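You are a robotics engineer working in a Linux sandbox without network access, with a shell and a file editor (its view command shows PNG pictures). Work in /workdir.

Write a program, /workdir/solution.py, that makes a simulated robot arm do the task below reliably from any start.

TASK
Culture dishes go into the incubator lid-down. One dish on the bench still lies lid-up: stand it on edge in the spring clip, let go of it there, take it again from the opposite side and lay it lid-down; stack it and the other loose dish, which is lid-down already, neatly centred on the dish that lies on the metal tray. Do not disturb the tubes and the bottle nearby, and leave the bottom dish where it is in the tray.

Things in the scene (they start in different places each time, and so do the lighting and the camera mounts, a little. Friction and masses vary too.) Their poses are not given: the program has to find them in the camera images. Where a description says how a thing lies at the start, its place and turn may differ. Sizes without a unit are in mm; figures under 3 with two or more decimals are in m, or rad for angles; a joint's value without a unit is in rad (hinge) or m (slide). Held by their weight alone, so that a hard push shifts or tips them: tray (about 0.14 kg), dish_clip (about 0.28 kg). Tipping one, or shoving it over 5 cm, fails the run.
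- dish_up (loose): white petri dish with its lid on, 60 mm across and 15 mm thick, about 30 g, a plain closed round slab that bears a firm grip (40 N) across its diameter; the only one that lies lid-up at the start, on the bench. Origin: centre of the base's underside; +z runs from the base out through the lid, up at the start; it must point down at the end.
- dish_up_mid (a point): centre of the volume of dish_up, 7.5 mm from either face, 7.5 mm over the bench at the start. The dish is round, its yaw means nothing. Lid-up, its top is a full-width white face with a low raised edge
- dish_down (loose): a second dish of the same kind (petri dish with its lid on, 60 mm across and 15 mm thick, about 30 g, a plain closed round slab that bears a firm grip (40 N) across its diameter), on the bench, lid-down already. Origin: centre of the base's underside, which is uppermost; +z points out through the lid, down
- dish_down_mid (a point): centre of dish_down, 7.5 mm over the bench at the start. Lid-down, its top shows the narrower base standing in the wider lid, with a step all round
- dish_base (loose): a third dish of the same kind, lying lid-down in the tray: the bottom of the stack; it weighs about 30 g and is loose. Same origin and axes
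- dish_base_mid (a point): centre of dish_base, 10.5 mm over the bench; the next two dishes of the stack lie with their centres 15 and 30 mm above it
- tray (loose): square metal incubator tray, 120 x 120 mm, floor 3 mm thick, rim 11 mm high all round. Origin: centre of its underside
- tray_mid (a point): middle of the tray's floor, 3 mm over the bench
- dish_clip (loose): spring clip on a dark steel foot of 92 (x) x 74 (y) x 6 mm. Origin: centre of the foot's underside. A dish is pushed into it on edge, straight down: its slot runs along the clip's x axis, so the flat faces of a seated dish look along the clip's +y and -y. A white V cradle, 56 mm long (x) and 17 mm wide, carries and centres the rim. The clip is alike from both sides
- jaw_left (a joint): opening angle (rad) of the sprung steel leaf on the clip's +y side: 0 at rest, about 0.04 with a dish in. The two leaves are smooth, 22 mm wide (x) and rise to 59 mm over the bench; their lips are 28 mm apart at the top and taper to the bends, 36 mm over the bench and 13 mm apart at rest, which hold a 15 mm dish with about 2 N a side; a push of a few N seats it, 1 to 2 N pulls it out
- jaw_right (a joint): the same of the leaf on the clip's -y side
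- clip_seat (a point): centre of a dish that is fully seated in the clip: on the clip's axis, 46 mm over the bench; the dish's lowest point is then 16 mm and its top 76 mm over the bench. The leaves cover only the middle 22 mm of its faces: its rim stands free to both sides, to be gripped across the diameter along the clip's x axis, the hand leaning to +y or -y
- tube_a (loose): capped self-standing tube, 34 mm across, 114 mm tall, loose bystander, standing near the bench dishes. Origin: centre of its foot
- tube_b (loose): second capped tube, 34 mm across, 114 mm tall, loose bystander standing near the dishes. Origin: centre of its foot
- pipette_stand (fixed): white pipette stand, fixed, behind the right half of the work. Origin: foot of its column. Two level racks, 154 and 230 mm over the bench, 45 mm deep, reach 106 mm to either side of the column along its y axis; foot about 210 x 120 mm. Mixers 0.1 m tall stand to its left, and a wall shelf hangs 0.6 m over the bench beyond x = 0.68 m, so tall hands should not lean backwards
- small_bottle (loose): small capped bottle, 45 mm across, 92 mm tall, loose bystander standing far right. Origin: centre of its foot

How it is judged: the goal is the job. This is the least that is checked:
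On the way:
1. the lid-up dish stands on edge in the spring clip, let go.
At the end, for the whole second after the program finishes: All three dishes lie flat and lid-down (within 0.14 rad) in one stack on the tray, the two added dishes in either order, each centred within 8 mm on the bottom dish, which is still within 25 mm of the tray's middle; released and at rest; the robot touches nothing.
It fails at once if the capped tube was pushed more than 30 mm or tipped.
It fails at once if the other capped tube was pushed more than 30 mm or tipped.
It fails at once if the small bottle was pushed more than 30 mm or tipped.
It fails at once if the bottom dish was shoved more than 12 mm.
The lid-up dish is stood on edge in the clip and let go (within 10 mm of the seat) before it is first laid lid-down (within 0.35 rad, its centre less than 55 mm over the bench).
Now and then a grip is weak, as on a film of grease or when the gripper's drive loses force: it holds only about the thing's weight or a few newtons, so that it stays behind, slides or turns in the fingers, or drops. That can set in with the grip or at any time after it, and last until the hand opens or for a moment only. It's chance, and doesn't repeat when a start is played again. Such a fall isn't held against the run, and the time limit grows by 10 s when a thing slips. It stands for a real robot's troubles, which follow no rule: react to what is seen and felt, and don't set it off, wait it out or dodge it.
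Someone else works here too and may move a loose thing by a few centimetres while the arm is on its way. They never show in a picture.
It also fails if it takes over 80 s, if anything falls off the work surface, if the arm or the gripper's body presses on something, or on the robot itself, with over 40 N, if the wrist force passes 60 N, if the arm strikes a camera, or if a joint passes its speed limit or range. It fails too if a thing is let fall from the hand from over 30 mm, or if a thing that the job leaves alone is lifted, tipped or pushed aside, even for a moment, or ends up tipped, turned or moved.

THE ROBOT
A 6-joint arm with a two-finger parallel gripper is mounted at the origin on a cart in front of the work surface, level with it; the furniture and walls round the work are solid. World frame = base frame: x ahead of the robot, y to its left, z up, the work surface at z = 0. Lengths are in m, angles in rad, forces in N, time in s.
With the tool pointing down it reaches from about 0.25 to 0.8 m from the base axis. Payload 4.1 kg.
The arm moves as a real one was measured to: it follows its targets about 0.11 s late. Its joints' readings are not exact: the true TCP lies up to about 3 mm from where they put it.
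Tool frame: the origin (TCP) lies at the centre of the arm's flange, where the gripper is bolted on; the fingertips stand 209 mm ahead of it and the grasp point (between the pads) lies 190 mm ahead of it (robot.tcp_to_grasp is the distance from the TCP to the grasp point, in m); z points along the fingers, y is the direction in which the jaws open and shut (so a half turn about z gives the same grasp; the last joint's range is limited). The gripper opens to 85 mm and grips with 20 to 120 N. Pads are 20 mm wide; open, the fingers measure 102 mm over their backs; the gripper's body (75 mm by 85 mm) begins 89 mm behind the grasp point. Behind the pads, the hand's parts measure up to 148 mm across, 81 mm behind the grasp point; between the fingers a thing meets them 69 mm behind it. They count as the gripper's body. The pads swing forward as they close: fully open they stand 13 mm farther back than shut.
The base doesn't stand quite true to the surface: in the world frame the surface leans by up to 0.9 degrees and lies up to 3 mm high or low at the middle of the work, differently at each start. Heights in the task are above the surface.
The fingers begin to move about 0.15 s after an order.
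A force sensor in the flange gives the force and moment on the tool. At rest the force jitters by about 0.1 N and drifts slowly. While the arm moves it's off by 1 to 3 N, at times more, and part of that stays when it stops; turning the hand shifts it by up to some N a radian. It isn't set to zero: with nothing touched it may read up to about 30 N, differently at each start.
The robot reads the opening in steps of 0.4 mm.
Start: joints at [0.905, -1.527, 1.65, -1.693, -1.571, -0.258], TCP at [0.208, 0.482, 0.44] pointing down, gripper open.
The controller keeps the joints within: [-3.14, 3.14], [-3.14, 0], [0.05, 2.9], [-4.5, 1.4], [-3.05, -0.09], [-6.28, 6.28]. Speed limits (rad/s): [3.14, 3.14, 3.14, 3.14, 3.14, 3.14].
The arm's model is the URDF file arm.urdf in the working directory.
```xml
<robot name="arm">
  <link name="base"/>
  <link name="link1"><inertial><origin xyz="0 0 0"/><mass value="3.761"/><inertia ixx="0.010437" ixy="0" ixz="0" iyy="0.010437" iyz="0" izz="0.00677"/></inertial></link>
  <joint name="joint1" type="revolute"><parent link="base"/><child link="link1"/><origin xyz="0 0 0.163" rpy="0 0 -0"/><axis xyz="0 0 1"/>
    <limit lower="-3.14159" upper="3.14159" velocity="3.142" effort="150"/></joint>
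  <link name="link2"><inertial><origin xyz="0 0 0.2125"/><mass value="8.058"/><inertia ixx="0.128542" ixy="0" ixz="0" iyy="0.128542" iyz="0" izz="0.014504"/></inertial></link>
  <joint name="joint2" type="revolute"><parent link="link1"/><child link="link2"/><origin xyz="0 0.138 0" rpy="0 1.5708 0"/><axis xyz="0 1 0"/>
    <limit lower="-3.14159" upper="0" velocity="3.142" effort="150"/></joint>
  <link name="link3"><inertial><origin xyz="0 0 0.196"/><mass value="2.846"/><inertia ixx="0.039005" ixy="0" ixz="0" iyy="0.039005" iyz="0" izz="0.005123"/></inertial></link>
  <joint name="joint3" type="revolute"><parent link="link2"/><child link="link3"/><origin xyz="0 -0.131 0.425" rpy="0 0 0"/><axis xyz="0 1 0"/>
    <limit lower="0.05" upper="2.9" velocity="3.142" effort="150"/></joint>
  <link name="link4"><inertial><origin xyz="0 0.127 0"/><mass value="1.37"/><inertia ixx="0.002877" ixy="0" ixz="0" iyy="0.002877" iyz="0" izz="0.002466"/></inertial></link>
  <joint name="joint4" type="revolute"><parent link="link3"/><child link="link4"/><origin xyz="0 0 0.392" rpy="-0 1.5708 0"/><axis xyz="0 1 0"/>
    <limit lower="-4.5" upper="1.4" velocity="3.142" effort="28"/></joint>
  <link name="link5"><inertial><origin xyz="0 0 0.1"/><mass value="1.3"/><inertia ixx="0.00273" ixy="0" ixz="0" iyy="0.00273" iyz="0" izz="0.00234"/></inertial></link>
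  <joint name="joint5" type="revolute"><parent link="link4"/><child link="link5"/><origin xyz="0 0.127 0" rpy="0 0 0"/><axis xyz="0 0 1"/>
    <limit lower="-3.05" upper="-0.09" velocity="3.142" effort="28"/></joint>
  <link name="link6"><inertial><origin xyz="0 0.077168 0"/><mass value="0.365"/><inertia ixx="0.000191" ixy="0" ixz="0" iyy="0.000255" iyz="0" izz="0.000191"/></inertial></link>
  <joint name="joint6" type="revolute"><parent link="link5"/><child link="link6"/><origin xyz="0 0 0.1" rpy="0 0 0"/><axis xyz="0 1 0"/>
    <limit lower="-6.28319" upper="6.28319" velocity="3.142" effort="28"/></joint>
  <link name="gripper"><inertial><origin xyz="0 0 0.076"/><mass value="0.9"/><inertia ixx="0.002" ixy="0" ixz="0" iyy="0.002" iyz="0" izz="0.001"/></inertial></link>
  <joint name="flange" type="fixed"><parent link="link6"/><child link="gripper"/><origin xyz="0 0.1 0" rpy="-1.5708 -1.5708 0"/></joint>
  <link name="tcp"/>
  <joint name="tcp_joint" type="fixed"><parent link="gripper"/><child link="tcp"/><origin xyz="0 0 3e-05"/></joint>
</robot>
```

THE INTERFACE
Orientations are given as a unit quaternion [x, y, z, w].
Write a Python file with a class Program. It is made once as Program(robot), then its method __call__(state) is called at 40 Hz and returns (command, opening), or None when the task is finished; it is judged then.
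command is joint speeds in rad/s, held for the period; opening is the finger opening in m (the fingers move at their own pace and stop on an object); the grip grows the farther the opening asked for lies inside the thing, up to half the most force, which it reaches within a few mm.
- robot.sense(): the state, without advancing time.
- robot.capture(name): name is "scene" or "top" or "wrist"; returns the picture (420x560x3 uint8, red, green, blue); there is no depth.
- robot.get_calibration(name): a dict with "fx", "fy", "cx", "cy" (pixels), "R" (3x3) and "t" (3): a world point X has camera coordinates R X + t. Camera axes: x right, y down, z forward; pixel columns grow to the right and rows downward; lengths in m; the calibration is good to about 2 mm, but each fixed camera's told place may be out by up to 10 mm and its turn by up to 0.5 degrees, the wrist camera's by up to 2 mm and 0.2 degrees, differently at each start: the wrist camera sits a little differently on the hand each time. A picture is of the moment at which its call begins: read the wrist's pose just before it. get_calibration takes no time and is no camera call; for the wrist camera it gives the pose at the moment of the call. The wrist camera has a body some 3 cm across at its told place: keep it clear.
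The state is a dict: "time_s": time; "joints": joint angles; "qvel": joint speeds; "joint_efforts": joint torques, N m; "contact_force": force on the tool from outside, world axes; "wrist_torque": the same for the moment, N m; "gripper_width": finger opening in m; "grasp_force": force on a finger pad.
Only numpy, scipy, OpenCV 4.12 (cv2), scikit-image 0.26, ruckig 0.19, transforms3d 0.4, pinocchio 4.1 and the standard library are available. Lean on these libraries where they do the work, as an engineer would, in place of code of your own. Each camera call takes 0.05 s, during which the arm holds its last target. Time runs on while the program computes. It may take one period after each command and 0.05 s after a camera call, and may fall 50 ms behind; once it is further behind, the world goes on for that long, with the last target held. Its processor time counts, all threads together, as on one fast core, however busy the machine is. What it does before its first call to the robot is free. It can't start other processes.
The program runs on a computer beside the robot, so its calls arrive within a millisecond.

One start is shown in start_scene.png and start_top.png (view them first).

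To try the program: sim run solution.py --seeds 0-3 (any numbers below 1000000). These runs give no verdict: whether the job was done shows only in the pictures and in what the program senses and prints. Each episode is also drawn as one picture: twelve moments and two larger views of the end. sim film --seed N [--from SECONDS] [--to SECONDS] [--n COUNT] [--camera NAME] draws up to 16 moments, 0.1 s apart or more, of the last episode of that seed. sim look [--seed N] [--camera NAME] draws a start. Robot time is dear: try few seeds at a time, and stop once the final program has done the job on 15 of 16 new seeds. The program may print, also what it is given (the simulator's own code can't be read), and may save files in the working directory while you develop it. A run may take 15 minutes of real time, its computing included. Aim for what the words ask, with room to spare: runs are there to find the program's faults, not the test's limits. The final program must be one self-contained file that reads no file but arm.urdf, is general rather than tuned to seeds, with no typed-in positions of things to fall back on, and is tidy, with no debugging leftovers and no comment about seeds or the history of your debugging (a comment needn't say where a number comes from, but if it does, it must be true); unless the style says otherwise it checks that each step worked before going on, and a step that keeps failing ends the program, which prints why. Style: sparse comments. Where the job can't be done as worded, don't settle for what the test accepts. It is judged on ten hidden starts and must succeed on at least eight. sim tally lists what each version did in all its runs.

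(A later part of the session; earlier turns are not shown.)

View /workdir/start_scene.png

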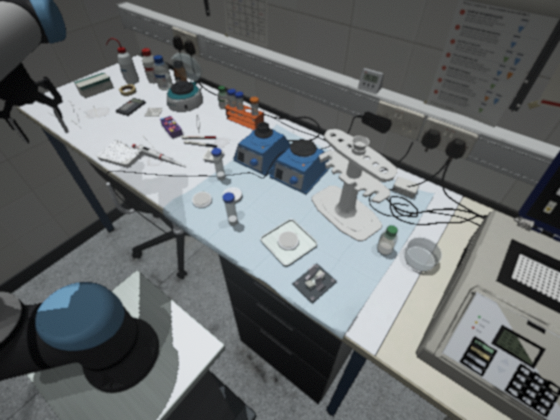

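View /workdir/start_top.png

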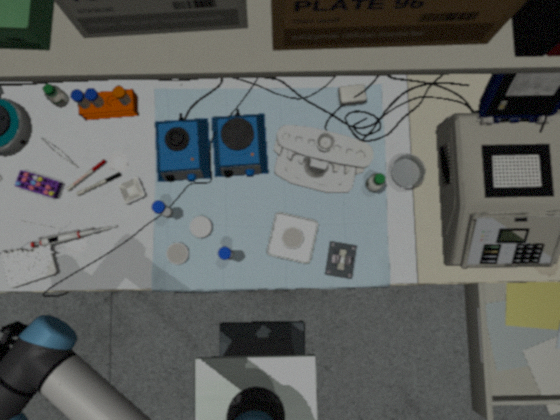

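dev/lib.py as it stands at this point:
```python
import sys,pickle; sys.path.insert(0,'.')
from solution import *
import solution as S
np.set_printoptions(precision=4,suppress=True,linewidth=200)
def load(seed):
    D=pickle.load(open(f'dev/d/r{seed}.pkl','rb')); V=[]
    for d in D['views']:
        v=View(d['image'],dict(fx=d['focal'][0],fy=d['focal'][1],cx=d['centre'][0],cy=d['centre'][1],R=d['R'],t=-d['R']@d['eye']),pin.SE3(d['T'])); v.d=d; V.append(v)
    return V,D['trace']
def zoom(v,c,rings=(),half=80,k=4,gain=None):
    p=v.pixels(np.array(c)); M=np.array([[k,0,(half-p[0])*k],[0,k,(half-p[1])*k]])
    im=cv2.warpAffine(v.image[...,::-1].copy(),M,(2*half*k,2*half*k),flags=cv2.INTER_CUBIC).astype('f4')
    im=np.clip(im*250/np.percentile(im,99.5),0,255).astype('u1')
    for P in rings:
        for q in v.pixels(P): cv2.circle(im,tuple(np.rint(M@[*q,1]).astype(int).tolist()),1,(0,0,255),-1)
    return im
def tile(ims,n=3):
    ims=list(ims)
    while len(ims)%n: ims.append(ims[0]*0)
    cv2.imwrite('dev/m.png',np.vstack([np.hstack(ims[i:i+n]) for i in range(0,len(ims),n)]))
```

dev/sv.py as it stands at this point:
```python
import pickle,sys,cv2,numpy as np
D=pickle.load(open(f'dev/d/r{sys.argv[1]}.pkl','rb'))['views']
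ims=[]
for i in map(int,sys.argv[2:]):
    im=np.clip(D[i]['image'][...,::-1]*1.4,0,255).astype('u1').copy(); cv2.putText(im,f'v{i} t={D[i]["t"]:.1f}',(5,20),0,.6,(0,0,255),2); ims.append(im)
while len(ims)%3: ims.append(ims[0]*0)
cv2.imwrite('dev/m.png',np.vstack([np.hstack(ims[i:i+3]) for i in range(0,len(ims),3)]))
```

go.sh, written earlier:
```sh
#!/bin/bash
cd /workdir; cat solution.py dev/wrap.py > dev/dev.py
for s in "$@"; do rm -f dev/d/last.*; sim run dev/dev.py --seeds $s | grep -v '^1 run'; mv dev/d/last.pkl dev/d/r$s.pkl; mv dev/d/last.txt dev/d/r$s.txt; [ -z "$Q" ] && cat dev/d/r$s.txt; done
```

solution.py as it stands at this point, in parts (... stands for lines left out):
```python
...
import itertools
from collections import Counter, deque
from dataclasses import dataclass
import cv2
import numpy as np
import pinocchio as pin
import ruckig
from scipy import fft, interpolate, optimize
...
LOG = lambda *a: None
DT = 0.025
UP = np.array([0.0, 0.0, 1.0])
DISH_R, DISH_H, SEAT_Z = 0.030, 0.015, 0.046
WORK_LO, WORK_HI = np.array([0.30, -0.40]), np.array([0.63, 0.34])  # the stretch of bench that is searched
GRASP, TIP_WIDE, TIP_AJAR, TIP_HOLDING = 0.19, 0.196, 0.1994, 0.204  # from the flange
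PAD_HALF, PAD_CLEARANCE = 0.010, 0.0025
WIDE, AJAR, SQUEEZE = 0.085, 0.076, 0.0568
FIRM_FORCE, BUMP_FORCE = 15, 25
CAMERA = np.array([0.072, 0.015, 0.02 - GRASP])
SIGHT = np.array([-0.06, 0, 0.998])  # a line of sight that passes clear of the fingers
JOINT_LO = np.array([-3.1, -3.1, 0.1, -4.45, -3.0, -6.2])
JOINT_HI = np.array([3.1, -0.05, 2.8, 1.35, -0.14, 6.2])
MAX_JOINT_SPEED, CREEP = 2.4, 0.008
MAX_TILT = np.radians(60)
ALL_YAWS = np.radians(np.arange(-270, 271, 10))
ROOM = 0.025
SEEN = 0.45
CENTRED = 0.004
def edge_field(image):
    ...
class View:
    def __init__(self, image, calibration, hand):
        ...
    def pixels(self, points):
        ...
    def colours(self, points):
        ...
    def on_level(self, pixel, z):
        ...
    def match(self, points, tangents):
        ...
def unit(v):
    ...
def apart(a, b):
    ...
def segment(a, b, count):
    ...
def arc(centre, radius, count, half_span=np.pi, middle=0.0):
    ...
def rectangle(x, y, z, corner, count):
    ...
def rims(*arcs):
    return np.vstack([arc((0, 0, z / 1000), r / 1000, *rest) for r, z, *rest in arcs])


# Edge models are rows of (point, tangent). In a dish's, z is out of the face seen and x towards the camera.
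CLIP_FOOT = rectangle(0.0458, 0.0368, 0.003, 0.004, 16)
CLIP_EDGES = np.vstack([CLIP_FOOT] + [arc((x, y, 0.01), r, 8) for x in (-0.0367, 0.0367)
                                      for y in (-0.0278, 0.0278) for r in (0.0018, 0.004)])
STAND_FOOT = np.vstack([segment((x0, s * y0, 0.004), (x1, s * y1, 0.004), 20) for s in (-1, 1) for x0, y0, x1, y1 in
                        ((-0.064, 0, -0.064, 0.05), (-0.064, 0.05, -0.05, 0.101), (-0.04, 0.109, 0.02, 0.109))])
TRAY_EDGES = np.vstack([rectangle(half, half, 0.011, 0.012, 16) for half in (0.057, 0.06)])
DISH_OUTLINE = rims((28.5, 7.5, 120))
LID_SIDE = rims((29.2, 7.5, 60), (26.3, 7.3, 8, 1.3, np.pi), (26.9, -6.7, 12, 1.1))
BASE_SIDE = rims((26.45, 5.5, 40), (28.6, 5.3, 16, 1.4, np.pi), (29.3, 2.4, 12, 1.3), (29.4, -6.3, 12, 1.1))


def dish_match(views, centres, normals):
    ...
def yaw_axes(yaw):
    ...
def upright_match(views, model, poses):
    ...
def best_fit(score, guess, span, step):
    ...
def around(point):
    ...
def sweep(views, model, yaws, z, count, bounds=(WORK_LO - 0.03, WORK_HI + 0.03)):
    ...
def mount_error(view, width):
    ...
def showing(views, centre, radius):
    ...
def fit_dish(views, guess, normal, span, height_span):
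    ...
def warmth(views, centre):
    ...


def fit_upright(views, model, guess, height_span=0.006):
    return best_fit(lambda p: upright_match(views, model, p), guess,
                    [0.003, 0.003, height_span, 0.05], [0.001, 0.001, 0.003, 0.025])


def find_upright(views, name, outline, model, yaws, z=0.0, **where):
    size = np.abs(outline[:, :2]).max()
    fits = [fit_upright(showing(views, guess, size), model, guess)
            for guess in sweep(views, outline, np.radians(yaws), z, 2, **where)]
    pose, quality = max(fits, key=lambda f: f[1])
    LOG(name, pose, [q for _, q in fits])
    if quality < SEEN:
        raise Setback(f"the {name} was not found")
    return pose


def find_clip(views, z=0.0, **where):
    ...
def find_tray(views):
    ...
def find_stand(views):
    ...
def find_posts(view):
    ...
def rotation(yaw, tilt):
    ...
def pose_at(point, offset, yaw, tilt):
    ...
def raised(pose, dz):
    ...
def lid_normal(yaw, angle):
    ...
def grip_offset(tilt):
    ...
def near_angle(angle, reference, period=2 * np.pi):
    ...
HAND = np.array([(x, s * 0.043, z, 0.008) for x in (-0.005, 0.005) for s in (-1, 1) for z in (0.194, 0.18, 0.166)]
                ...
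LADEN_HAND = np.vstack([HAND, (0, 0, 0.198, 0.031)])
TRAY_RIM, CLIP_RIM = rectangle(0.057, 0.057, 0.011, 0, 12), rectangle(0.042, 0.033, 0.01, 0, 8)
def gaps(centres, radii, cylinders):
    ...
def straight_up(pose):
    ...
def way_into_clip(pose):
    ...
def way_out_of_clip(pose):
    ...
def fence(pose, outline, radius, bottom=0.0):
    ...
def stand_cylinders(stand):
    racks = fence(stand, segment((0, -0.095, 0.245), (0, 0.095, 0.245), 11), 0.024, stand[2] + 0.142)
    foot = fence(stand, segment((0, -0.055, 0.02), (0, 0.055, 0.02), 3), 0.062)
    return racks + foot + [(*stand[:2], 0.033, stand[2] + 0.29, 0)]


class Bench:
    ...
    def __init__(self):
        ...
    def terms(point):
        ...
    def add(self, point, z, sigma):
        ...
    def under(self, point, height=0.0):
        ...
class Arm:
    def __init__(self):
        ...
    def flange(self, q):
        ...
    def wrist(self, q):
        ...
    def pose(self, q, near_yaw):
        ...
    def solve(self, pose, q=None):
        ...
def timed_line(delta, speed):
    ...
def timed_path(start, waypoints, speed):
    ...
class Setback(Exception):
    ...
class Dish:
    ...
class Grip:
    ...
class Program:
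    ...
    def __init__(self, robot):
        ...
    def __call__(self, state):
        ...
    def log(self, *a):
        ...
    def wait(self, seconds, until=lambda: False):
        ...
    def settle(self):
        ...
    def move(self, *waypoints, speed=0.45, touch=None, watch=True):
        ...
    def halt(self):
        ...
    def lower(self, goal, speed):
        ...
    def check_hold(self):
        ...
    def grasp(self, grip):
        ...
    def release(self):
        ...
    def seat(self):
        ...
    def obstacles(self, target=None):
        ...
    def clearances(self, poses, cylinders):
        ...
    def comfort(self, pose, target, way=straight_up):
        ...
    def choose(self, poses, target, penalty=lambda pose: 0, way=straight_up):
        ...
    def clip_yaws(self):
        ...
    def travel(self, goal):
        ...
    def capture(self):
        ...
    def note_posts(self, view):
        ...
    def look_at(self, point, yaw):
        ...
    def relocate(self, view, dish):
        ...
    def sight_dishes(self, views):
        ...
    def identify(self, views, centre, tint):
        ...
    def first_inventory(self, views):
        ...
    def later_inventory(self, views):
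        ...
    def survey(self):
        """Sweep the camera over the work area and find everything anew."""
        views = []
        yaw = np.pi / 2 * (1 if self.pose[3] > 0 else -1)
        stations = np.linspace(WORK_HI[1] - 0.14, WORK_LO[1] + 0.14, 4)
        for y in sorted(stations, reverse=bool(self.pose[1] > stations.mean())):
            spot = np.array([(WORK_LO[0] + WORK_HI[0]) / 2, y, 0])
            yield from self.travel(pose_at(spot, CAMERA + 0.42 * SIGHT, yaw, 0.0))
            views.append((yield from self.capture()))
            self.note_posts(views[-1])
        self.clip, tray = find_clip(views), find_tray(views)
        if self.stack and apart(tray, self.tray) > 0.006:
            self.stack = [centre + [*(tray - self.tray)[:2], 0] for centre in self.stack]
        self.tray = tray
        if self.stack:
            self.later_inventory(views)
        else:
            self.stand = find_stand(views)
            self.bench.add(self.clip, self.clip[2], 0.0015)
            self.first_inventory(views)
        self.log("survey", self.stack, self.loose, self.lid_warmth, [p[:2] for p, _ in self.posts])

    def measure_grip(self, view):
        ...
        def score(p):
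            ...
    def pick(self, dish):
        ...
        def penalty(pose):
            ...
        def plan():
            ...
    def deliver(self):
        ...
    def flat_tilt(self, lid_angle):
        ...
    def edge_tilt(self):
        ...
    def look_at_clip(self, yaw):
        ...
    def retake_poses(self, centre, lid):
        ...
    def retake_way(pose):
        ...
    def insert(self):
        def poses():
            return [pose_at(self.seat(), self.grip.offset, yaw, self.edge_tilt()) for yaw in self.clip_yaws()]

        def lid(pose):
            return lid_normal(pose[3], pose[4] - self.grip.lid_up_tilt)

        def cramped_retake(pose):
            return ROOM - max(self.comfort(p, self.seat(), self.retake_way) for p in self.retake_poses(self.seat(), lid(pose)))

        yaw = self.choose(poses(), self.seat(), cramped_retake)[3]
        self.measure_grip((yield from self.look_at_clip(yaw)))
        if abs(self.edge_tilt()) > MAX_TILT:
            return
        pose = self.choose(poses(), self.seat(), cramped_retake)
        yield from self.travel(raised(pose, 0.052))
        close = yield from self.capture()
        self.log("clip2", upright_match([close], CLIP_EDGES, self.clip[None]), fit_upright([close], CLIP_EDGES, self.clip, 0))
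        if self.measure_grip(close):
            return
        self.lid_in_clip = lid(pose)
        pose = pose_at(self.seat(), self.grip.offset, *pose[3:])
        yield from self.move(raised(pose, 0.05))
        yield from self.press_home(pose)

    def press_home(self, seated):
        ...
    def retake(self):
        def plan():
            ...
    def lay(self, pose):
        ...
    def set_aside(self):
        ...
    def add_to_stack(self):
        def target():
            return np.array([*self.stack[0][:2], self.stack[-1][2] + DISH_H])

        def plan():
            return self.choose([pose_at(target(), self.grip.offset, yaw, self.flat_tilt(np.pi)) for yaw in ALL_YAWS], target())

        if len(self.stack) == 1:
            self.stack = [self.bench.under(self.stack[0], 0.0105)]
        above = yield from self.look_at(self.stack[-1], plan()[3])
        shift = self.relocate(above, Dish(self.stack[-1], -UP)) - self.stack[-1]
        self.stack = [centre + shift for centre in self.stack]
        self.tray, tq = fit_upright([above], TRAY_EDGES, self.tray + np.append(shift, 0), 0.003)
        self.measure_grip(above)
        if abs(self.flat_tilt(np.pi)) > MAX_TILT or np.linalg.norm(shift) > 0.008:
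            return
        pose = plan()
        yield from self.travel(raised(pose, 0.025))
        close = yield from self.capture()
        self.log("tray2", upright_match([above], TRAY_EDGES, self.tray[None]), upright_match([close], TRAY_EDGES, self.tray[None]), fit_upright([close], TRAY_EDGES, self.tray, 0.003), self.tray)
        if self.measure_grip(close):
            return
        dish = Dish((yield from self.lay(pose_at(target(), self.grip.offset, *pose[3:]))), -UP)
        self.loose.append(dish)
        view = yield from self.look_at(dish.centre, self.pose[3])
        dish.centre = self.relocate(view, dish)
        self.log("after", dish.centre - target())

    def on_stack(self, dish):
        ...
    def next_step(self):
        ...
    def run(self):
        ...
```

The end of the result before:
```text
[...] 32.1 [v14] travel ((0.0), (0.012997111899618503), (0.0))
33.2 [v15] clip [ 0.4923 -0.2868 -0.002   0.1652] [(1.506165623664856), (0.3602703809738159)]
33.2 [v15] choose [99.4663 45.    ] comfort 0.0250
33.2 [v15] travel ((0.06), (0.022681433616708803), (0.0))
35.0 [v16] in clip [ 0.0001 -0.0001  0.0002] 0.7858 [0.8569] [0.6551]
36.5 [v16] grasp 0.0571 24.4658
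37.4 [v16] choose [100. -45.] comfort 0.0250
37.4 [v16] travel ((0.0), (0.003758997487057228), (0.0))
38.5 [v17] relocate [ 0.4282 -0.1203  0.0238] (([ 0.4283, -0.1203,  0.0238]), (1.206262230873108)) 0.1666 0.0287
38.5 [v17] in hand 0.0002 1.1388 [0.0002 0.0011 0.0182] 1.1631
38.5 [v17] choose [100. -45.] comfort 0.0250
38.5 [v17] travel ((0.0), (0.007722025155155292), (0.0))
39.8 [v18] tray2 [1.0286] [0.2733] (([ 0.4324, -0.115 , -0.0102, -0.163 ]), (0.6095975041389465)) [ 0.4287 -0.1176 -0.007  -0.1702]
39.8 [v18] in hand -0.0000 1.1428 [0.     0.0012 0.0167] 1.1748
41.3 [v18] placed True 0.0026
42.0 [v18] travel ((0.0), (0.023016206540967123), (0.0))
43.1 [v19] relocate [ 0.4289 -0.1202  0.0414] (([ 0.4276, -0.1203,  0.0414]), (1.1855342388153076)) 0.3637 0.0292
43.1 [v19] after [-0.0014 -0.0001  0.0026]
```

```bash
cd /workdir; cat > dev/t10.py <<'E'
from lib import *
P=Program(None); P.pose=np.array([.45,0,.1,1.5,0]); P.stand=np.array([.6555,-.1693,-.003,-.258])
P.tray=np.array([.485,-.076,-.004,-.13]); P.stack=[np.array([.49,-.077,.023])]
P.posts=[(np.array([.627,-.279,.024,.092,0]),1)]; P.lid_in_clip=UP
P.clip=np.array([.5247,-.2914,-.0053,-.2237])
for p in P.retake_poses(P.seat(),lid_normal(1.347,-np.pi/2)):
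    print(np.degrees(p[3:]),P.comfort(p,P.seat(),P.retake_way))
    for w in [p,*P.retake_way(p)]:
        c=P.clearances(w,P.obstacles(P.seat())); print('     ',c.argmin(),c.min().round(4),end='')
    print()
print('insert/retake comfort over clip x, yaw')
P.posts=[]
for y in (-.29,-.22):
  for x in (.40,.50,.53,.545):
    out=[]
    for yaw in (-.35,-.15,0,.15,.35):
        P.clip=np.array([x,y,-.003,yaw]); best=-1
        for Y in P.clip_yaws():
            p=pose_at(P.seat(),grip_offset(np.pi/4),Y,-np.pi/4)
            best=max(best,min(P.comfort(p,P.seat()),max(P.comfort(r,P.seat(),P.retake_way) for r in P.retake_poses(P.seat(),lid_normal(Y,-np.pi/2)))))
        out.append(best)
    print(x,y,np.array(out))
E
python dev/t10.py; grep -h "survey\|v3\] clip\|v3\] tray" dev/d/r*.txt | cut -c1-330
```

```text
[-102.8171  -45.    ] 0.0023090535720033493
      0 0.0042      15 0.0068      2 0.0023      2 0.0239
[-102.8171  -37.    ] -1
      0 0.002      3 0.0037      1 -0.0011      1 0.0236
[-102.8171  -53.    ] 0.0021239152262941853
      0 0.0068      15 0.0021      0 0.0089      2 0.024
[77.1829 45.    ] 0.0023090535720033493
      0 0.0042      15 0.0068      2 0.0023      2 0.0239
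[77.1829 37.    ] -1
      0 0.002      3 0.0037      1 -0.0011      1 0.0236
[77.1829 53.    ] 0.0021239152262941853
      0 0.0068      15 0.0021      0 0.0089      2 0.024
[257.1829 -45.    ] 0.0023090535720033493
      0 0.0042      15 0.0068      2 0.0023      2 0.0239
[257.1829 -37.    ] -1
      0 0.002      3 0.0037      1 -0.0011      1 0.0236
[257.1829 -53.    ] 0.0021239152262941853
      0 0.0068      15 0.0021      0 0.0089      2 0.024
insert/retake comfort over clip x, yaw
0.4 -0.29 [0.025 0.025 0.025 0.025 0.025]
0.5 -0.29 [0.0158 0.025  0.025  0.025  0.025 ]
0.53 -0.29 [-1.      0.0023  0.0176  0.0153  0.0046]
0.545 -0.29 [-1.     -1.      0.0026  0.0009 -1.    ]
0.4 -0.22 [0.025  0.025  0.025  0.025  0.0055]
0.5 -0.22 [0.025  0.025  0.025  0.025  0.0166]
0.53 -0.22 [-1.      0.0091  0.015   0.0084 -1.    ]
0.545 -0.22 [-1.     -1.      0.0046 -1.     -1.    ]
4.7 [v3] survey [ 0.4446 -0.0798  0.0006  0.1953] [ 0.5003 -0.2292  0.0006 -0.2389] [Dish(centre=([0.4034, 0.2197, 0.0046]), lid=([-0., -0., -1.])), Dish(centre=([0.4825, 0.0915, 0.0085]), lid=([0., 0., 1.])), Dish(centre=([ 0.5115, -0.2238,  0.0075]), lid=([-0., -0., -1.]))] [(0.0), (-0.022151899), (0.0)] [(([0.3852, 0.1398, 0.
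4.7 [v3] survey [ 0.4976 -0.2332 -0.0033 -0.0008] [ 0.4652 -0.0457 -0.0042  0.3037] [Dish(centre=([0.4751, 0.2141, 0.0031]), lid=([0., 0., 1.])), Dish(centre=([ 0.4552, -0.0471,  0.0074]), lid=([-0., -0., -1.])), Dish(centre=([0.5605, 0.0644, 0.0008]), lid=([-0., -0., -1.]))] [(0.020588236), (0.050541516), (0.043956045)] [(([0.4
4.7 [v3] survey [ 0.4558 -0.05   -0.002  -0.238 ] [ 0.4902 -0.2238 -0.0099 -0.1451] [Dish(centre=([0.491 , 0.2234, 0.0065]), lid=([0., 0., 1.])), Dish(centre=([0.5197, 0.0705, 0.0022]), lid=([-0., -0., -1.])), Dish(centre=([ 0.4943, -0.2198,  0.005 ]), lid=([-0., -0., -1.]))] [(-0.003144654), (0.039285716), (0.042307694)] [(([0.
4.7 [v3] survey [ 0.5122 -0.0927 -0.0004 -0.1752] [ 0.4574 -0.2138 -0.0034 -0.2708] [Dish(centre=([0.4495, 0.1837, 0.    ]), lid=([0., 0., 1.])), Dish(centre=([0.4961, 0.1054, 0.0054]), lid=([-0., -0., -1.])), Dish(centre=([ 0.4607, -0.2101,  0.0084]), lid=([-0., -0., -1.]))] [(-0.0034364667), (0.024489796), (0.025316456)] [(([0
33.2 [v19] survey [ 0.5122 -0.0927 -0.     -0.176 ] [ 0.4573 -0.2139 -0.0036 -0.2705] [Dish(centre=([0.4499, 0.1872, 0.0154]), lid=([0., 0., 1.])), Dish(centre=([ 0.4595, -0.2085,  0.0228]), lid=([-0., -0., -1.]))] [(-0.0034246575), (0.028455285)] [(([0.3873, 0.1383, 0.018 , 0.114 ]), 0.880991517519703), (([0.5539, 0.1707, 0.018
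4.6 [v3] clip [ 0.5252 -0.2894 -0.0048 -0.2275] [(1.4773736000061035), (0.34910306334495544)]
4.6 [v3] tray [ 0.4822 -0.0731 -0.0081 -0.1379] [(0.7884393334388733), (0.342515230178833)]
4.6 [v3] survey [([ 0.4913, -0.0764,  0.0075])] [Dish(centre=([0.5271, 0.1563, 0.0056]), lid=([0., 0., 1.])), Dish(centre=([0.4373, 0.187 , 0.0059]), lid=([-0., -0., -1.]))] 0.0069 [([0.3805, 0.0942]), ([0.5036, 0.2245]), ([ 0.627 , -0.2792])]
4.6 [v3] clip [ 0.4783 -0.0317  0.0016  0.0368] [(1.1648027896881104), (0.191986083984375)]
4.6 [v3] tray [ 0.43   -0.264  -0.0053 -0.1107] [(1.0876693725585938), (0.32206442952156067)]
4.6 [v3] survey [([ 0.4259, -0.2709,  0.0118])] [Dish(centre=([0.5064, 0.1568, 0.0088]), lid=([-0., -0., -1.])), Dish(centre=([0.4179, 0.1649, 0.0088]), lid=([0., 0., 1.]))] 0.0274 [([0.3967, 0.0925]), ([0.5332, 0.2367]), ([ 0.5734, -0.3161])]
4.6 [v3] clip [ 0.4925 -0.2859 -0.0016  0.1609] [(1.4348804950714111), (0.5011513233184814)]
4.6 [v3] tray [ 0.4309 -0.1158 -0.0081 -0.1708] [(1.0508402585983276), (0.5743995308876038)]
4.6 [v3] survey [([ 0.429 , -0.1202,  0.0094])] [Dish(centre=([0.5027, 0.147 , 0.0069]), lid=([0., 0., 1.])), Dish(centre=([0.4058, 0.2085, 0.007 ]), lid=([-0., -0., -1.]))] 0.0200 [([0.3824, 0.0751]), ([0.5663, 0.2373]), ([ 0.6257, -0.3132])]
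```

```bash
cd /workdir; cat > dev/e3.py <<'E'
exec(open('dev/ed.py').read())
rep("for half in (0.057, 0.06)])","for half in (0.0563, 0.0592)])")
rep("0.024, stand[2] + 0.142)","0.0225, stand[2] + 0.146)")
rep("""def find_upright(""",'''def confirm(view, model, pose):
    """The pose of something refined in a close view; None if it is better seen somewhere else."""
    def score(poses):
        return upright_match([view], model, poses)

    here, quality = best_fit(score, pose, [0.003, 0.003, 0.002, 0], [0.001, 0.001, 0.002, 0.02])
    _, elsewhere = best_fit(score, pose, [0.045, 0.045, 0, 0], [0.0015, 0.0015, 0.002, 0.02])
    LOG("confirm", here - pose, quality, elsewhere)
    return here if quality > elsewhere - 0.2 else None


def find_upright(''')
rep("""        self.log("clip2", upright_match([close], CLIP_EDGES, self.clip[None]), fit_upright([close], CLIP_EDGES, self.clip, 0))
        if self.measure_grip(close):
            return
""","""        clip = confirm(close, CLIP_EDGES, self.clip)
        if self.measure_grip(close) or clip is None:
            return
        slot = yaw_axes(self.clip[3])[0]
        self.clip[:3] += slot * (slot @ (clip - self.clip)[:3])
""")
rep("""        self.log("tray2", upright_match([above], TRAY_EDGES, self.tray[None]), upright_match([close], TRAY_EDGES, self.tray[None]), fit_upright([close], TRAY_EDGES, self.tray, 0.003), self.tray)
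        if self.measure_grip(close):
""","""        if self.measure_grip(close) or confirm(close, TRAY_EDGES, self.tray) is None:
""")
rep("self.tray, tq = fit_upright([above], TRAY_EDGES, self.tray + np.append(shift, 0), 0.003)","self.tray, _ = fit_upright([above], TRAY_EDGES, np.append(self.bench.under(self.tray[:3] + shift), self.tray[3]), 0)")
rep("""            self.bench.add(self.clip, self.clip[2], 0.0015)
""","""            self.bench.add(self.clip, self.clip[2], 0.0015)
            self.stand[:3] = self.bench.under(self.stand)
""")
save()
E
python dev/e3.py; Q=1 dev/go.sh 8 9 10 11 12 13; grep -H "confirm\|after\|SETB" dev/d/r{8,9,10,11,12,13}.txt
```

```text
seed 8: ran (48.9 s, 2.45 s of it while the program computed)
  peaks (forces smoothed over 0.04 s; joint_speed as a share of its limit): {'wrist_N': 13.08, 'joint_speed': 0.75}; upsets: ['dish_up was moved 16 mm at 7.3 s']
  printed:
    All three dishes are stacked lid-down.
seed 8 drawn, picture: /workdir/pics/film_25_8.png
seed 9: ran (45.65 s, 1.72 s of it while the program computed)
  peaks (forces smoothed over 0.04 s; joint_speed as a share of its limit): {'wrist_N': 8.11, 'joint_speed': 0.75}; upsets: ['dish_up was moved 22 mm at 6.4 s']
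  printed:
    All three dishes are stacked lid-down.
seed 9 drawn, picture: /workdir/pics/film_26_9.png
seed 10: ran (44.56 s, 2.28 s of it while the program computed)
  peaks (forces smoothed over 0.04 s; joint_speed as a share of its limit): {'wrist_N': 11.12, 'joint_speed': 0.5}
  printed:
    All three dishes are stacked lid-down.
seed 10 drawn, picture: /workdir/pics/film_27_10.png
seed 11: ran (45.2 s, 2.23 s of it while the program computed)
  peaks (forces smoothed over 0.04 s; joint_speed as a share of its limit): {'wrist_N': 17.75, 'joint_speed': 0.55}
  printed:
    All three dishes are stacked lid-down.
seed 11 drawn, picture: /workdir/pics/film_28_11.png
seed 12: ran (46.33 s, 2.01 s of it while the program computed)
  peaks (forces smoothed over 0.04 s; joint_speed as a share of its limit): {'wrist_N': 10.84, 'joint_speed': 0.75}
  printed:
    All three dishes are stacked lid-down.
seed 12 drawn, picture: /workdir/pics/film_29_12.png
seed 13: ran (46.43 s, 2.18 s of it while the program computed)
  peaks (forces smoothed over 0.04 s; joint_speed as a share of its limit): {'wrist_N': 12.59, 'joint_speed': 0.59}; upsets: ['dish_up was moved 32 mm at 2.0 s']
  printed:
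    All three dishes are stacked lid-down.
seed 13 drawn, picture: /workdir/pics/film_30_13.png
dev/d/r8.txt:16.3 [v8] confirm [ 0.003   0.0017 -0.0003  0.    ] 0.9030 0.9020
dev/d/r8.txt:19.6 [v9] after [-0.0004 -0.0006  0.0009]
dev/d/r8.txt:31.0 [v15] confirm [ 0.001   0.0011 -0.0026  0.    ] 0.5905 0.6007
dev/d/r8.txt:44.0 [v19] confirm [ 0.0026 -0.0037  0.0034  0.    ] 0.9014 0.7645
dev/d/r8.txt:47.5 [v20] after [-0.0002 -0.0016  0.0019]
dev/d/r9.txt:13.6 [v8] confirm [ 0.0031 -0.0004 -0.0015  0.    ] 0.9608 0.9003
dev/d/r9.txt:16.9 [v9] after [-0.0005  0.0005  0.0011]
dev/d/r9.txt:28.4 [v15] confirm [-0.0007 -0.0013 -0.0034  0.    ] 0.6088 0.5724
dev/d/r9.txt:40.5 [v19] confirm [-0.0002  0.0008  0.0021  0.    ] 0.5011 0.4706
dev/d/r9.txt:44.3 [v20] after [-0.0022 -0.0001 -0.0002]
dev/d/r10.txt:14.9 [v8] confirm [0.0028 0.0022 0.0029 0.    ] 0.8184 0.8002
dev/d/r10.txt:18.3 [v9] after [-0.0009 -0.0003  0.0006]
dev/d/r10.txt:28.4 [v14] confirm [ 0.0007  0.0011 -0.0034  0.    ] 0.5530 0.5298
dev/d/r10.txt:39.6 [v18] confirm [ 0.0033 -0.0022  0.0034  0.    ] 0.2388 0.2789
dev/d/r10.txt:43.2 [v19] after [-0.0014  0.0013  0.0019]
dev/d/r11.txt:15.2 [v8] confirm [0.0013 0.0019 0.0016 0.    ] 0.9667 0.8960
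dev/d/r11.txt:18.6 [v9] after [-0.0004 -0.0002  0.0004]
dev/d/r11.txt:29.1 [v14] confirm [ 0.0017  0.0004 -0.0003  0.    ] 0.5612 0.5595
dev/d/r11.txt:40.5 [v18] confirm [ 0.0036  0.0027 -0.0031  0.    ] 0.4890 0.4646
dev/d/r11.txt:43.9 [v19] after [-0.001   0.0005  0.0027]
dev/d/r12.txt:16.0 [v8] confirm [ 0.0022 -0.0009 -0.0034  0.    ] 0.7677 0.7193
dev/d/r12.txt:19.3 [v9] after [-0.0012  0.0002  0.0008]
dev/d/r12.txt:29.4 [v14] confirm [-0.0016 -0.0011 -0.0005  0.    ] 0.5687 0.5679
dev/d/r12.txt:41.1 [v18] confirm [-0.0031 -0.0011  0.0004  0.    ] 0.3255 0.4819
dev/d/r12.txt:45.0 [v19] after [ 0.0009  0.0015 -0.0002]
dev/d/r13.txt:15.3 [v8] confirm [ 0.0004 -0.0031 -0.0018  0.    ] 0.8374 0.7226
dev/d/r13.txt:18.8 [v9] after [-0.0004 -0.0001 -0.0003]
dev/d/r13.txt:29.4 [v15] confirm [-0.0008 -0.0016 -0.0027  0.    ] 0.5922 0.5512
dev/d/r13.txt:41.2 [v19] confirm [ 0.0004 -0.0018  0.0017  0.    ] 0.5649 0.5255
dev/d/r13.txt:45.1 [v20] after [ 0.0007  0.0014 -0.001 ]
```

```bash
cd /workdir; grep -h "in hand" dev/d/r{8,9,10,11,12,13}.txt | awk '{printf "%s|", $0; if(NR%2==0)print ""}' | cut -c1-200; python - <<'E'
import pickle,numpy as np
for s in range(5,14):
    T=pickle.load(open(f'/workdir/dev/d/r{s}.pkl','rb'))['trace']; m=T[:,4]<.0585
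    print(s,np.percentile(T[m,5],[1,5,50,99]).round(1),np.unique(T[m,4].round(4)))
E
sim tally
```

```text
11.9 [v6] in hand 0.0002 1.2868 [ 0.0001  0.0003 -0.0125] 1.2988|15.4 [v7] in hand 0.0018 0.7991 [ 0.0016  0.0046 -0.0248] 1.0811|
16.3 [v8] in hand 0.0001 1.2810 [0.0001 0.0001 0.0107] 1.2886|26.6 [v13] in hand 0.0001 1.1379 [-0.      0.0008 -0.0109] 1.1638|
29.7 [v14] in hand -0.0000 0.8778 [-0.0001  0.0012 -0.0246] 0.9331|31.0 [v15] in hand -0.0002 0.8262 [-0.0001  0.0001 -0.0183] 0.8727|
42.6 [v18] in hand 0.0000 0.7968 [0.     0.0002 0.0042] 0.8038|44.0 [v19] in hand 0.0002 1.0371 [0.0002 0.     0.0034] 1.0414|
10.9 [v6] in hand 0.0002 1.1922 [ 0.0002  0.     -0.0263] 1.2388|12.7 [v7] in hand 0.0000 1.1224 [-0.      0.0001 -0.0278] 1.1708|
13.6 [v8] in hand 0.0000 1.0886 [-0.      0.0002 -0.0384] 1.1545|24.7 [v13] in hand -0.0001 1.0647 [-0.0003  0.0002 -0.0122] 1.1369|
27.1 [v14] in hand 0.0000 0.8236 [ 0.0001  0.0006 -0.0308] 0.9389|28.4 [v15] in hand 0.0000 0.7433 [-0.0002  0.001  -0.0182] 0.7711|
39.2 [v18] in hand 0.0009 1.0720 [0.0009 0.0001 0.0229] 1.1081|40.5 [v19] in hand 0.0000 1.0266 [0.     0.0007 0.0396] 1.0590|
11.1 [v6] in hand 0.0003 1.1757 [ 0.0003  0.0009 -0.0263] 1.1964|14.0 [v7] in hand 0.0001 1.0921 [ 0.0001  0.0006 -0.0099] 1.1028|
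14.9 [v8] in hand -0.0001 1.1656 [-0.      0.0007 -0.015 ] 1.1853|24.5 [v12] in hand -0.0000 1.0795 [-0.      0.0007  0.0073] 1.1292|
27.1 [v13] in hand 0.0001 0.8537 [0.0002 0.0002 0.0051] 0.8725|28.4 [v14] in hand -0.0000 0.9210 [-0.0001  0.0001  0.0093] 0.9521|
38.3 [v17] in hand 0.0005 0.8425 [0.0004 0.0014 0.0163] 0.8628|39.6 [v18] in hand -0.0001 1.0039 [-0.0001  0.002   0.0342] 1.0791|
11.4 [v6] in hand -0.0001 1.1377 [-0.0001  0.0002 -0.0252] 1.1688|14.3 [v7] in hand 0.0002 1.0452 [ 0.0001  0.0008 -0.0334] 1.0563|
15.2 [v8] in hand -0.0001 1.1137 [-0.0001  0.0005 -0.0276] 1.1522|25.0 [v12] in hand -0.0003 0.9689 [-0.0005  0.001  -0.012 ] 1.0210|
27.9 [v13] in hand -0.0001 1.0383 [-0.0001  0.0014 -0.0155] 1.0931|29.1 [v14] in hand 0.0001 0.9575 [-0.0001  0.001  -0.0136] 1.0126|
39.2 [v17] in hand 0.0010 1.0807 [0.001  0.0024 0.0383] 1.1825|40.5 [v18] in hand -0.0001 1.0422 [-0.0002  0.0022  0.0273] 1.1410|
12.0 [v6] in hand 0.0005 1.2092 [ 0.0004  0.0001 -0.0189] 1.2362|15.0 [v7] in hand 0.0000 1.1945 [-0.      0.0002 -0.0213] 1.2218|
16.0 [v8] in hand 0.0000 1.0841 [-0.0001 -0.     -0.0215] 1.1052|26.0 [v12] in hand -0.0000 1.1480 [-0.0001 -0.     -0.0033] 1.1567|
28.1 [v13] in hand 0.0001 0.8361 [ 0.0002  0.0005 -0.0176] 0.8653|29.4 [v14] in hand -0.0001 0.8371 [-0.0002 -0.0001 -0.0048] 0.8403|
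39.7 [v17] in hand 0.0007 1.0277 [0.0007 0.0003 0.0273] 1.0729|41.1 [v18] in hand 0.0002 1.1365 [0.0002 0.0003 0.0152] 1.1547|
11.3 [v6] in hand 0.0000 1.1849 [-0.      0.0018 -0.0473] 1.2212|14.4 [v7] in hand 0.0000 1.1389 [-0.0001  0.0029 -0.0693] 1.2131|
15.3 [v8] in hand 0.0000 1.1956 [ 0.0001  0.0007 -0.0193] 1.2144|26.0 [v13] in hand -0.0003 1.0464 [-0.0005  0.001  -0.0174] 1.1493|
28.0 [v14] in hand 0.0001 0.9658 [ 0.      0.0023 -0.0385] 1.1248|29.4 [v15] in hand -0.0002 0.8628 [-0.0002  0.      0.0137] 0.9134|
40.0 [v18] in hand 0.0005 1.0248 [0.0004 0.0011 0.0741] 1.2161|41.2 [v19] in hand 0.0000 1.2564 [0.     0.0002 0.0026] 1.2579|
5 [24.6 24.7 26.1 27.8] [0.0571 0.0575]
6 [25.1 25.1 25.4 27.7] [0.0571 0.0575]
7 [24.4 24.4 26.1 28. ] [0.0571 0.0575]
8 [24.3 24.3 25.7 27.8] [0.0571 0.0575]
9 [25.5 25.5 26.2 27.9] [0.0571 0.0575]
10 [23.3 23.3 25.5 27.7] [0.0571 0.0575]
11 [24.1 24.2 25.5 28.1] [0.0571 0.0575]
12 [24.6 24.7 26.1 27.9] [0.0571 0.0575]
13 [25.2 25.3 25.9 27.8] [0.0571 0.0575]
version 1, dev/p0.py: 1 runs, on seeds 0; peak wrist force 0 N, highest fall 0 mm, largest shift of a thing to be left alone 0 mm
version 2, dev/p1.py: 6 runs, on seeds 0-5; peak wrist force 2 N, highest fall 0 mm, largest shift of a thing to be left alone 1 mm
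version 3, dev/p1.py: 4 runs, on seeds 0-2,4; peak wrist force 2 N, highest fall 0 mm, largest shift of a thing to be left alone 0 mm
version 4, dev/dev.py: 1 runs, on seeds 0; peak wrist force 21 N, highest fall 0 mm, largest shift of a thing to be left alone 1 mm
version 5, dev/dev.py: 3 runs, on seeds 0-1,5; peak wrist force 2 N, highest fall 0 mm, largest shift of a thing to be left alone 0 mm
version 6, dev/dev.py: 1 runs, on seeds 0; peak wrist force 13 N, highest fall 0 mm, largest shift of a thing to be left alone 1 mm
version 7, dev/dev.py: 4 runs, on seeds 1-2,4-5; peak wrist force 86 N, highest fall 0 mm, largest shift of a thing to be left alone 0 mm
version 8, dev/dev.py: 1 runs, on seeds 5; peak wrist force 15 N, highest fall 0 mm, largest shift of a thing to be left alone 0 mm
version 9, dev/dev.py: 3 runs, on seeds 5-7; peak wrist force 15 N, highest fall 0 mm, largest shift of a thing to be left alone 1 mm
version 10, dev/dev.py: 6 runs, on seeds 8-13; peak wrist force 18 N, highest fall 0 mm, largest shift of a thing to be left alone 1 mm
The program as it stands hasn't run.
```

```bash
cd /workdir; sed -n 8,24p dev/d/r8.txt | cut -c1-200; python - <<'E'
import pickle,numpy as np
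np.set_printoptions(precision=3,suppress=True,linewidth=200)
T=pickle.load(open(f'/workdir/dev/d/r8.pkl','rb'))['trace']; print(T[(T[:,0]>11.7)&(T[:,0]<15.5)][::3])
E
python dev/sv.py 8 6 7 8
```

View /workdir/dev/m.png

```text
4.7 [v3] choose [110.   0.] comfort 0.0250
4.7 [v3] travel ((0.06), (0.025674278177206265), (-0.0006742781772062639))
8.2 [v4] relocate [0.4254 0.2164 0.0048] (([0.4264, 0.2166, 0.0048]), (0.9997234344482422)) 0.7478 0.0233
8.2 [v4] travel ((0.0), (0.025674278177206265), (-0.0006742781772062639))
9.0 [v5] hover [0.0005 0.0003 0.0019] 1.3167
11.2 [v5] touch 0.0011 [0.4264 0.2166 0.0048]
11.9 [v5] grasp 0.0575 27.8536
11.9 [v6] in hand 0.0002 1.2868 [ 0.0001  0.0003 -0.0125] 1.2988
12.5 [v6] choose [110.   0.] comfort 0.0250
12.5 [v6] travel ((0.12), (0.025873278913107325), (-0.000873278913107324))
15.4 [v7] relocate [ 0.4264 -0.2439  0.0085] (([ 0.425 , -0.2446,  0.0085]), (0.8631046414375305)) 0.3518 0.0200
15.4 [v7] in hand 0.0018 0.7991 [ 0.0016  0.0046 -0.0248] 1.0811
15.4 [v7] choose [110.      -1.4198] comfort 0.0250
15.4 [v7] travel ((0.0), (0.007369733480555217), (0.0))
16.3 [v8] in hand 0.0001 1.2810 [0.0001 0.0001 0.0107] 1.2886
16.3 [v8] confirm [ 0.003   0.0017 -0.0003  0.    ] 0.9030 0.9020
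18.1 [v8] placed True 0.0009
[[11.708  4.422 -0.863 10.133  0.066  0.     0.426  0.217  0.015  1.92   0.   ]
 [11.783  1.44  -1.455 26.555  0.058 25.212  0.427  0.217  0.015  1.92   0.   ]
 [11.858  2.809 -1.525 20.435  0.058 27.847  0.427  0.217  0.015  1.92   0.   ]
 [11.933  2.656 -1.253 20.091  0.058 27.854  0.427  0.217  0.015  1.92   0.   ]
 [12.125  2.697 -1.361 19.233  0.058 27.801  0.427  0.217  0.015  1.92   0.   ]
 [12.2    4.333 -0.329  9.811  0.057 27.526  0.426  0.217  0.016  1.92   0.   ]
 [12.275  4.327 -0.228 10.064  0.057 27.542  0.426  0.216  0.019  1.92  -0.   ]
 [12.35   4.277  0.768 11.424  0.057 27.542  0.426  0.217  0.025  1.92  -0.   ]
 [12.425  3.832  0.306 10.749  0.057 27.543  0.426  0.217  0.032  1.92   0.   ]
 [12.5    4.737 -0.483 11.198  0.057 27.543  0.427  0.217  0.037  1.92   0.   ]
 [12.575  4.402 -0.163 10.342  0.057 27.543  0.427  0.217  0.039  1.92   0.   ]
 [12.65   3.835 -0.264 10.16   0.057 27.543  0.426  0.217  0.041  1.92   0.   ]
 [12.725  4.505 -0.657  8.912  0.057 27.542  0.426  0.216  0.044  1.92  -0.   ]
 [12.8    4.449 -0.984  9.793  0.057 27.543  0.426  0.216  0.054  1.92  -0.   ]
 [12.875  4.988 -0.651  8.902  0.057 27.544  0.426  0.216  0.069  1.92  -0.   ]
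 [12.95   4.829  0.009  9.511  0.057 27.545  0.426  0.217  0.09   1.92  -0.   ]
 [13.025  5.766 -2.037  9.046  0.057 27.547  0.427  0.217  0.113  1.92   0.   ]
 [13.1    4.55   0.821 10.848  0.057 27.547  0.427  0.217  0.133  1.92   0.   ]
 [13.175  4.907 -0.02  11.05   0.057 27.547  0.427  0.217  0.147  1.92   0.   ]
 [13.25   4.001  0.342 10.886  0.057 27.547  0.427  0.216  0.156  1.92   0.   ]
 [13.325  4.154  2.09  11.625  0.057 27.547  0.427  0.214  0.159  1.92   0.   ]
 [13.4    3.37   2.083 10.293  0.057 27.547  0.427  0.206  0.16   1.921 -0.   ]
 [13.475  3.926  1.008 11.335  0.057 27.547  0.427  0.193  0.16   1.921 -0.   ]
 [13.55   5.668  0.92  11.227  0.057 27.547  0.427  0.172  0.16   1.921 -0.   ]
 [13.625  4.978  1.35  12.984  0.057 27.547  0.428  0.145  0.16   1.921 -0.   ]
 [13.7    4.362  1.05  10.358  0.057 27.55   0.428  0.114  0.16   1.921 -0.   ]
 [13.775  4.491  2.058 11.879  0.059  3.919  0.428  0.081  0.16   1.92   0.   ]
 [13.85   4.537 -0.29  12.884  0.058 21.025  0.429  0.047  0.16   1.92   0.   ]
 [13.925  4.031  1.63  11.572  0.057 24.36   0.429  0.014  0.16   1.92   0.   ]
 [14.     4.781  0.477 11.521  0.057 24.366  0.43  -0.02   0.16   1.92   0.   ]
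 [14.075  1.408  0.932 10.274  0.057 24.366  0.43  -0.054  0.16   1.92   0.   ]
 [14.15   2.398 -0.71   9.411  0.057 24.366  0.43  -0.088  0.16   1.92   0.   ]
 [14.225  4.612  0.085 11.48   0.057 24.367  0.431 -0.121  0.16   1.92   0.   ]
 [14.3    5.209  1.698 10.602  0.057 24.367  0.431 -0.155  0.16   1.92   0.   ]
 [14.375  4.803  1.817 11.074  0.057 24.367  0.431 -0.189  0.16   1.92   0.   ]
 [14.45   5.127  0.122 11.153  0.057 24.366  0.431 -0.221  0.16   1.92   0.   ]
 [14.525  4.956 -0.163 10.483  0.057 24.366  0.432 -0.249  0.16   1.919 -0.   ]
 [14.6    4.407 -0.471 10.766  0.057 24.366  0.432 -0.272  0.16   1.919 -0.   ]
 [14.675  3.643 -1.801 10.028  0.057 24.366  0.432 -0.288  0.16   1.919 -0.   ]
 [14.75   4.316 -0.52  10.307  0.057 24.367  0.432 -0.297  0.16   1.919 -0.   ]
 [14.825  3.669  0.905 11.498  0.057 24.367  0.432 -0.301  0.157  1.919  0.   ]
 [14.9    3.14  -0.386 11.71   0.057 24.365  0.432 -0.302  0.15   1.92   0.001]
 [14.975  4.033  0.516 12.348  0.057 24.364  0.432 -0.302  0.138  1.92   0.001]
 [15.05   3.571  0.036 10.67   0.057 24.364  0.432 -0.302  0.123  1.92   0.   ]
 [15.125  3.923  0.322  9.646  0.057 24.368  0.432 -0.302  0.11   1.92  -0.001]
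 [15.2    4.342  0.807  9.545  0.057 24.368  0.431 -0.302  0.102  1.92  -0.001]
 [15.275  4.741  0.831 10.836  0.057 24.368  0.431 -0.302  0.099  1.92  -0.001]
 [15.35   3.667  0.469 11.06   0.057 24.368  0.432 -0.302  0.098  1.92  -0.001]]
```

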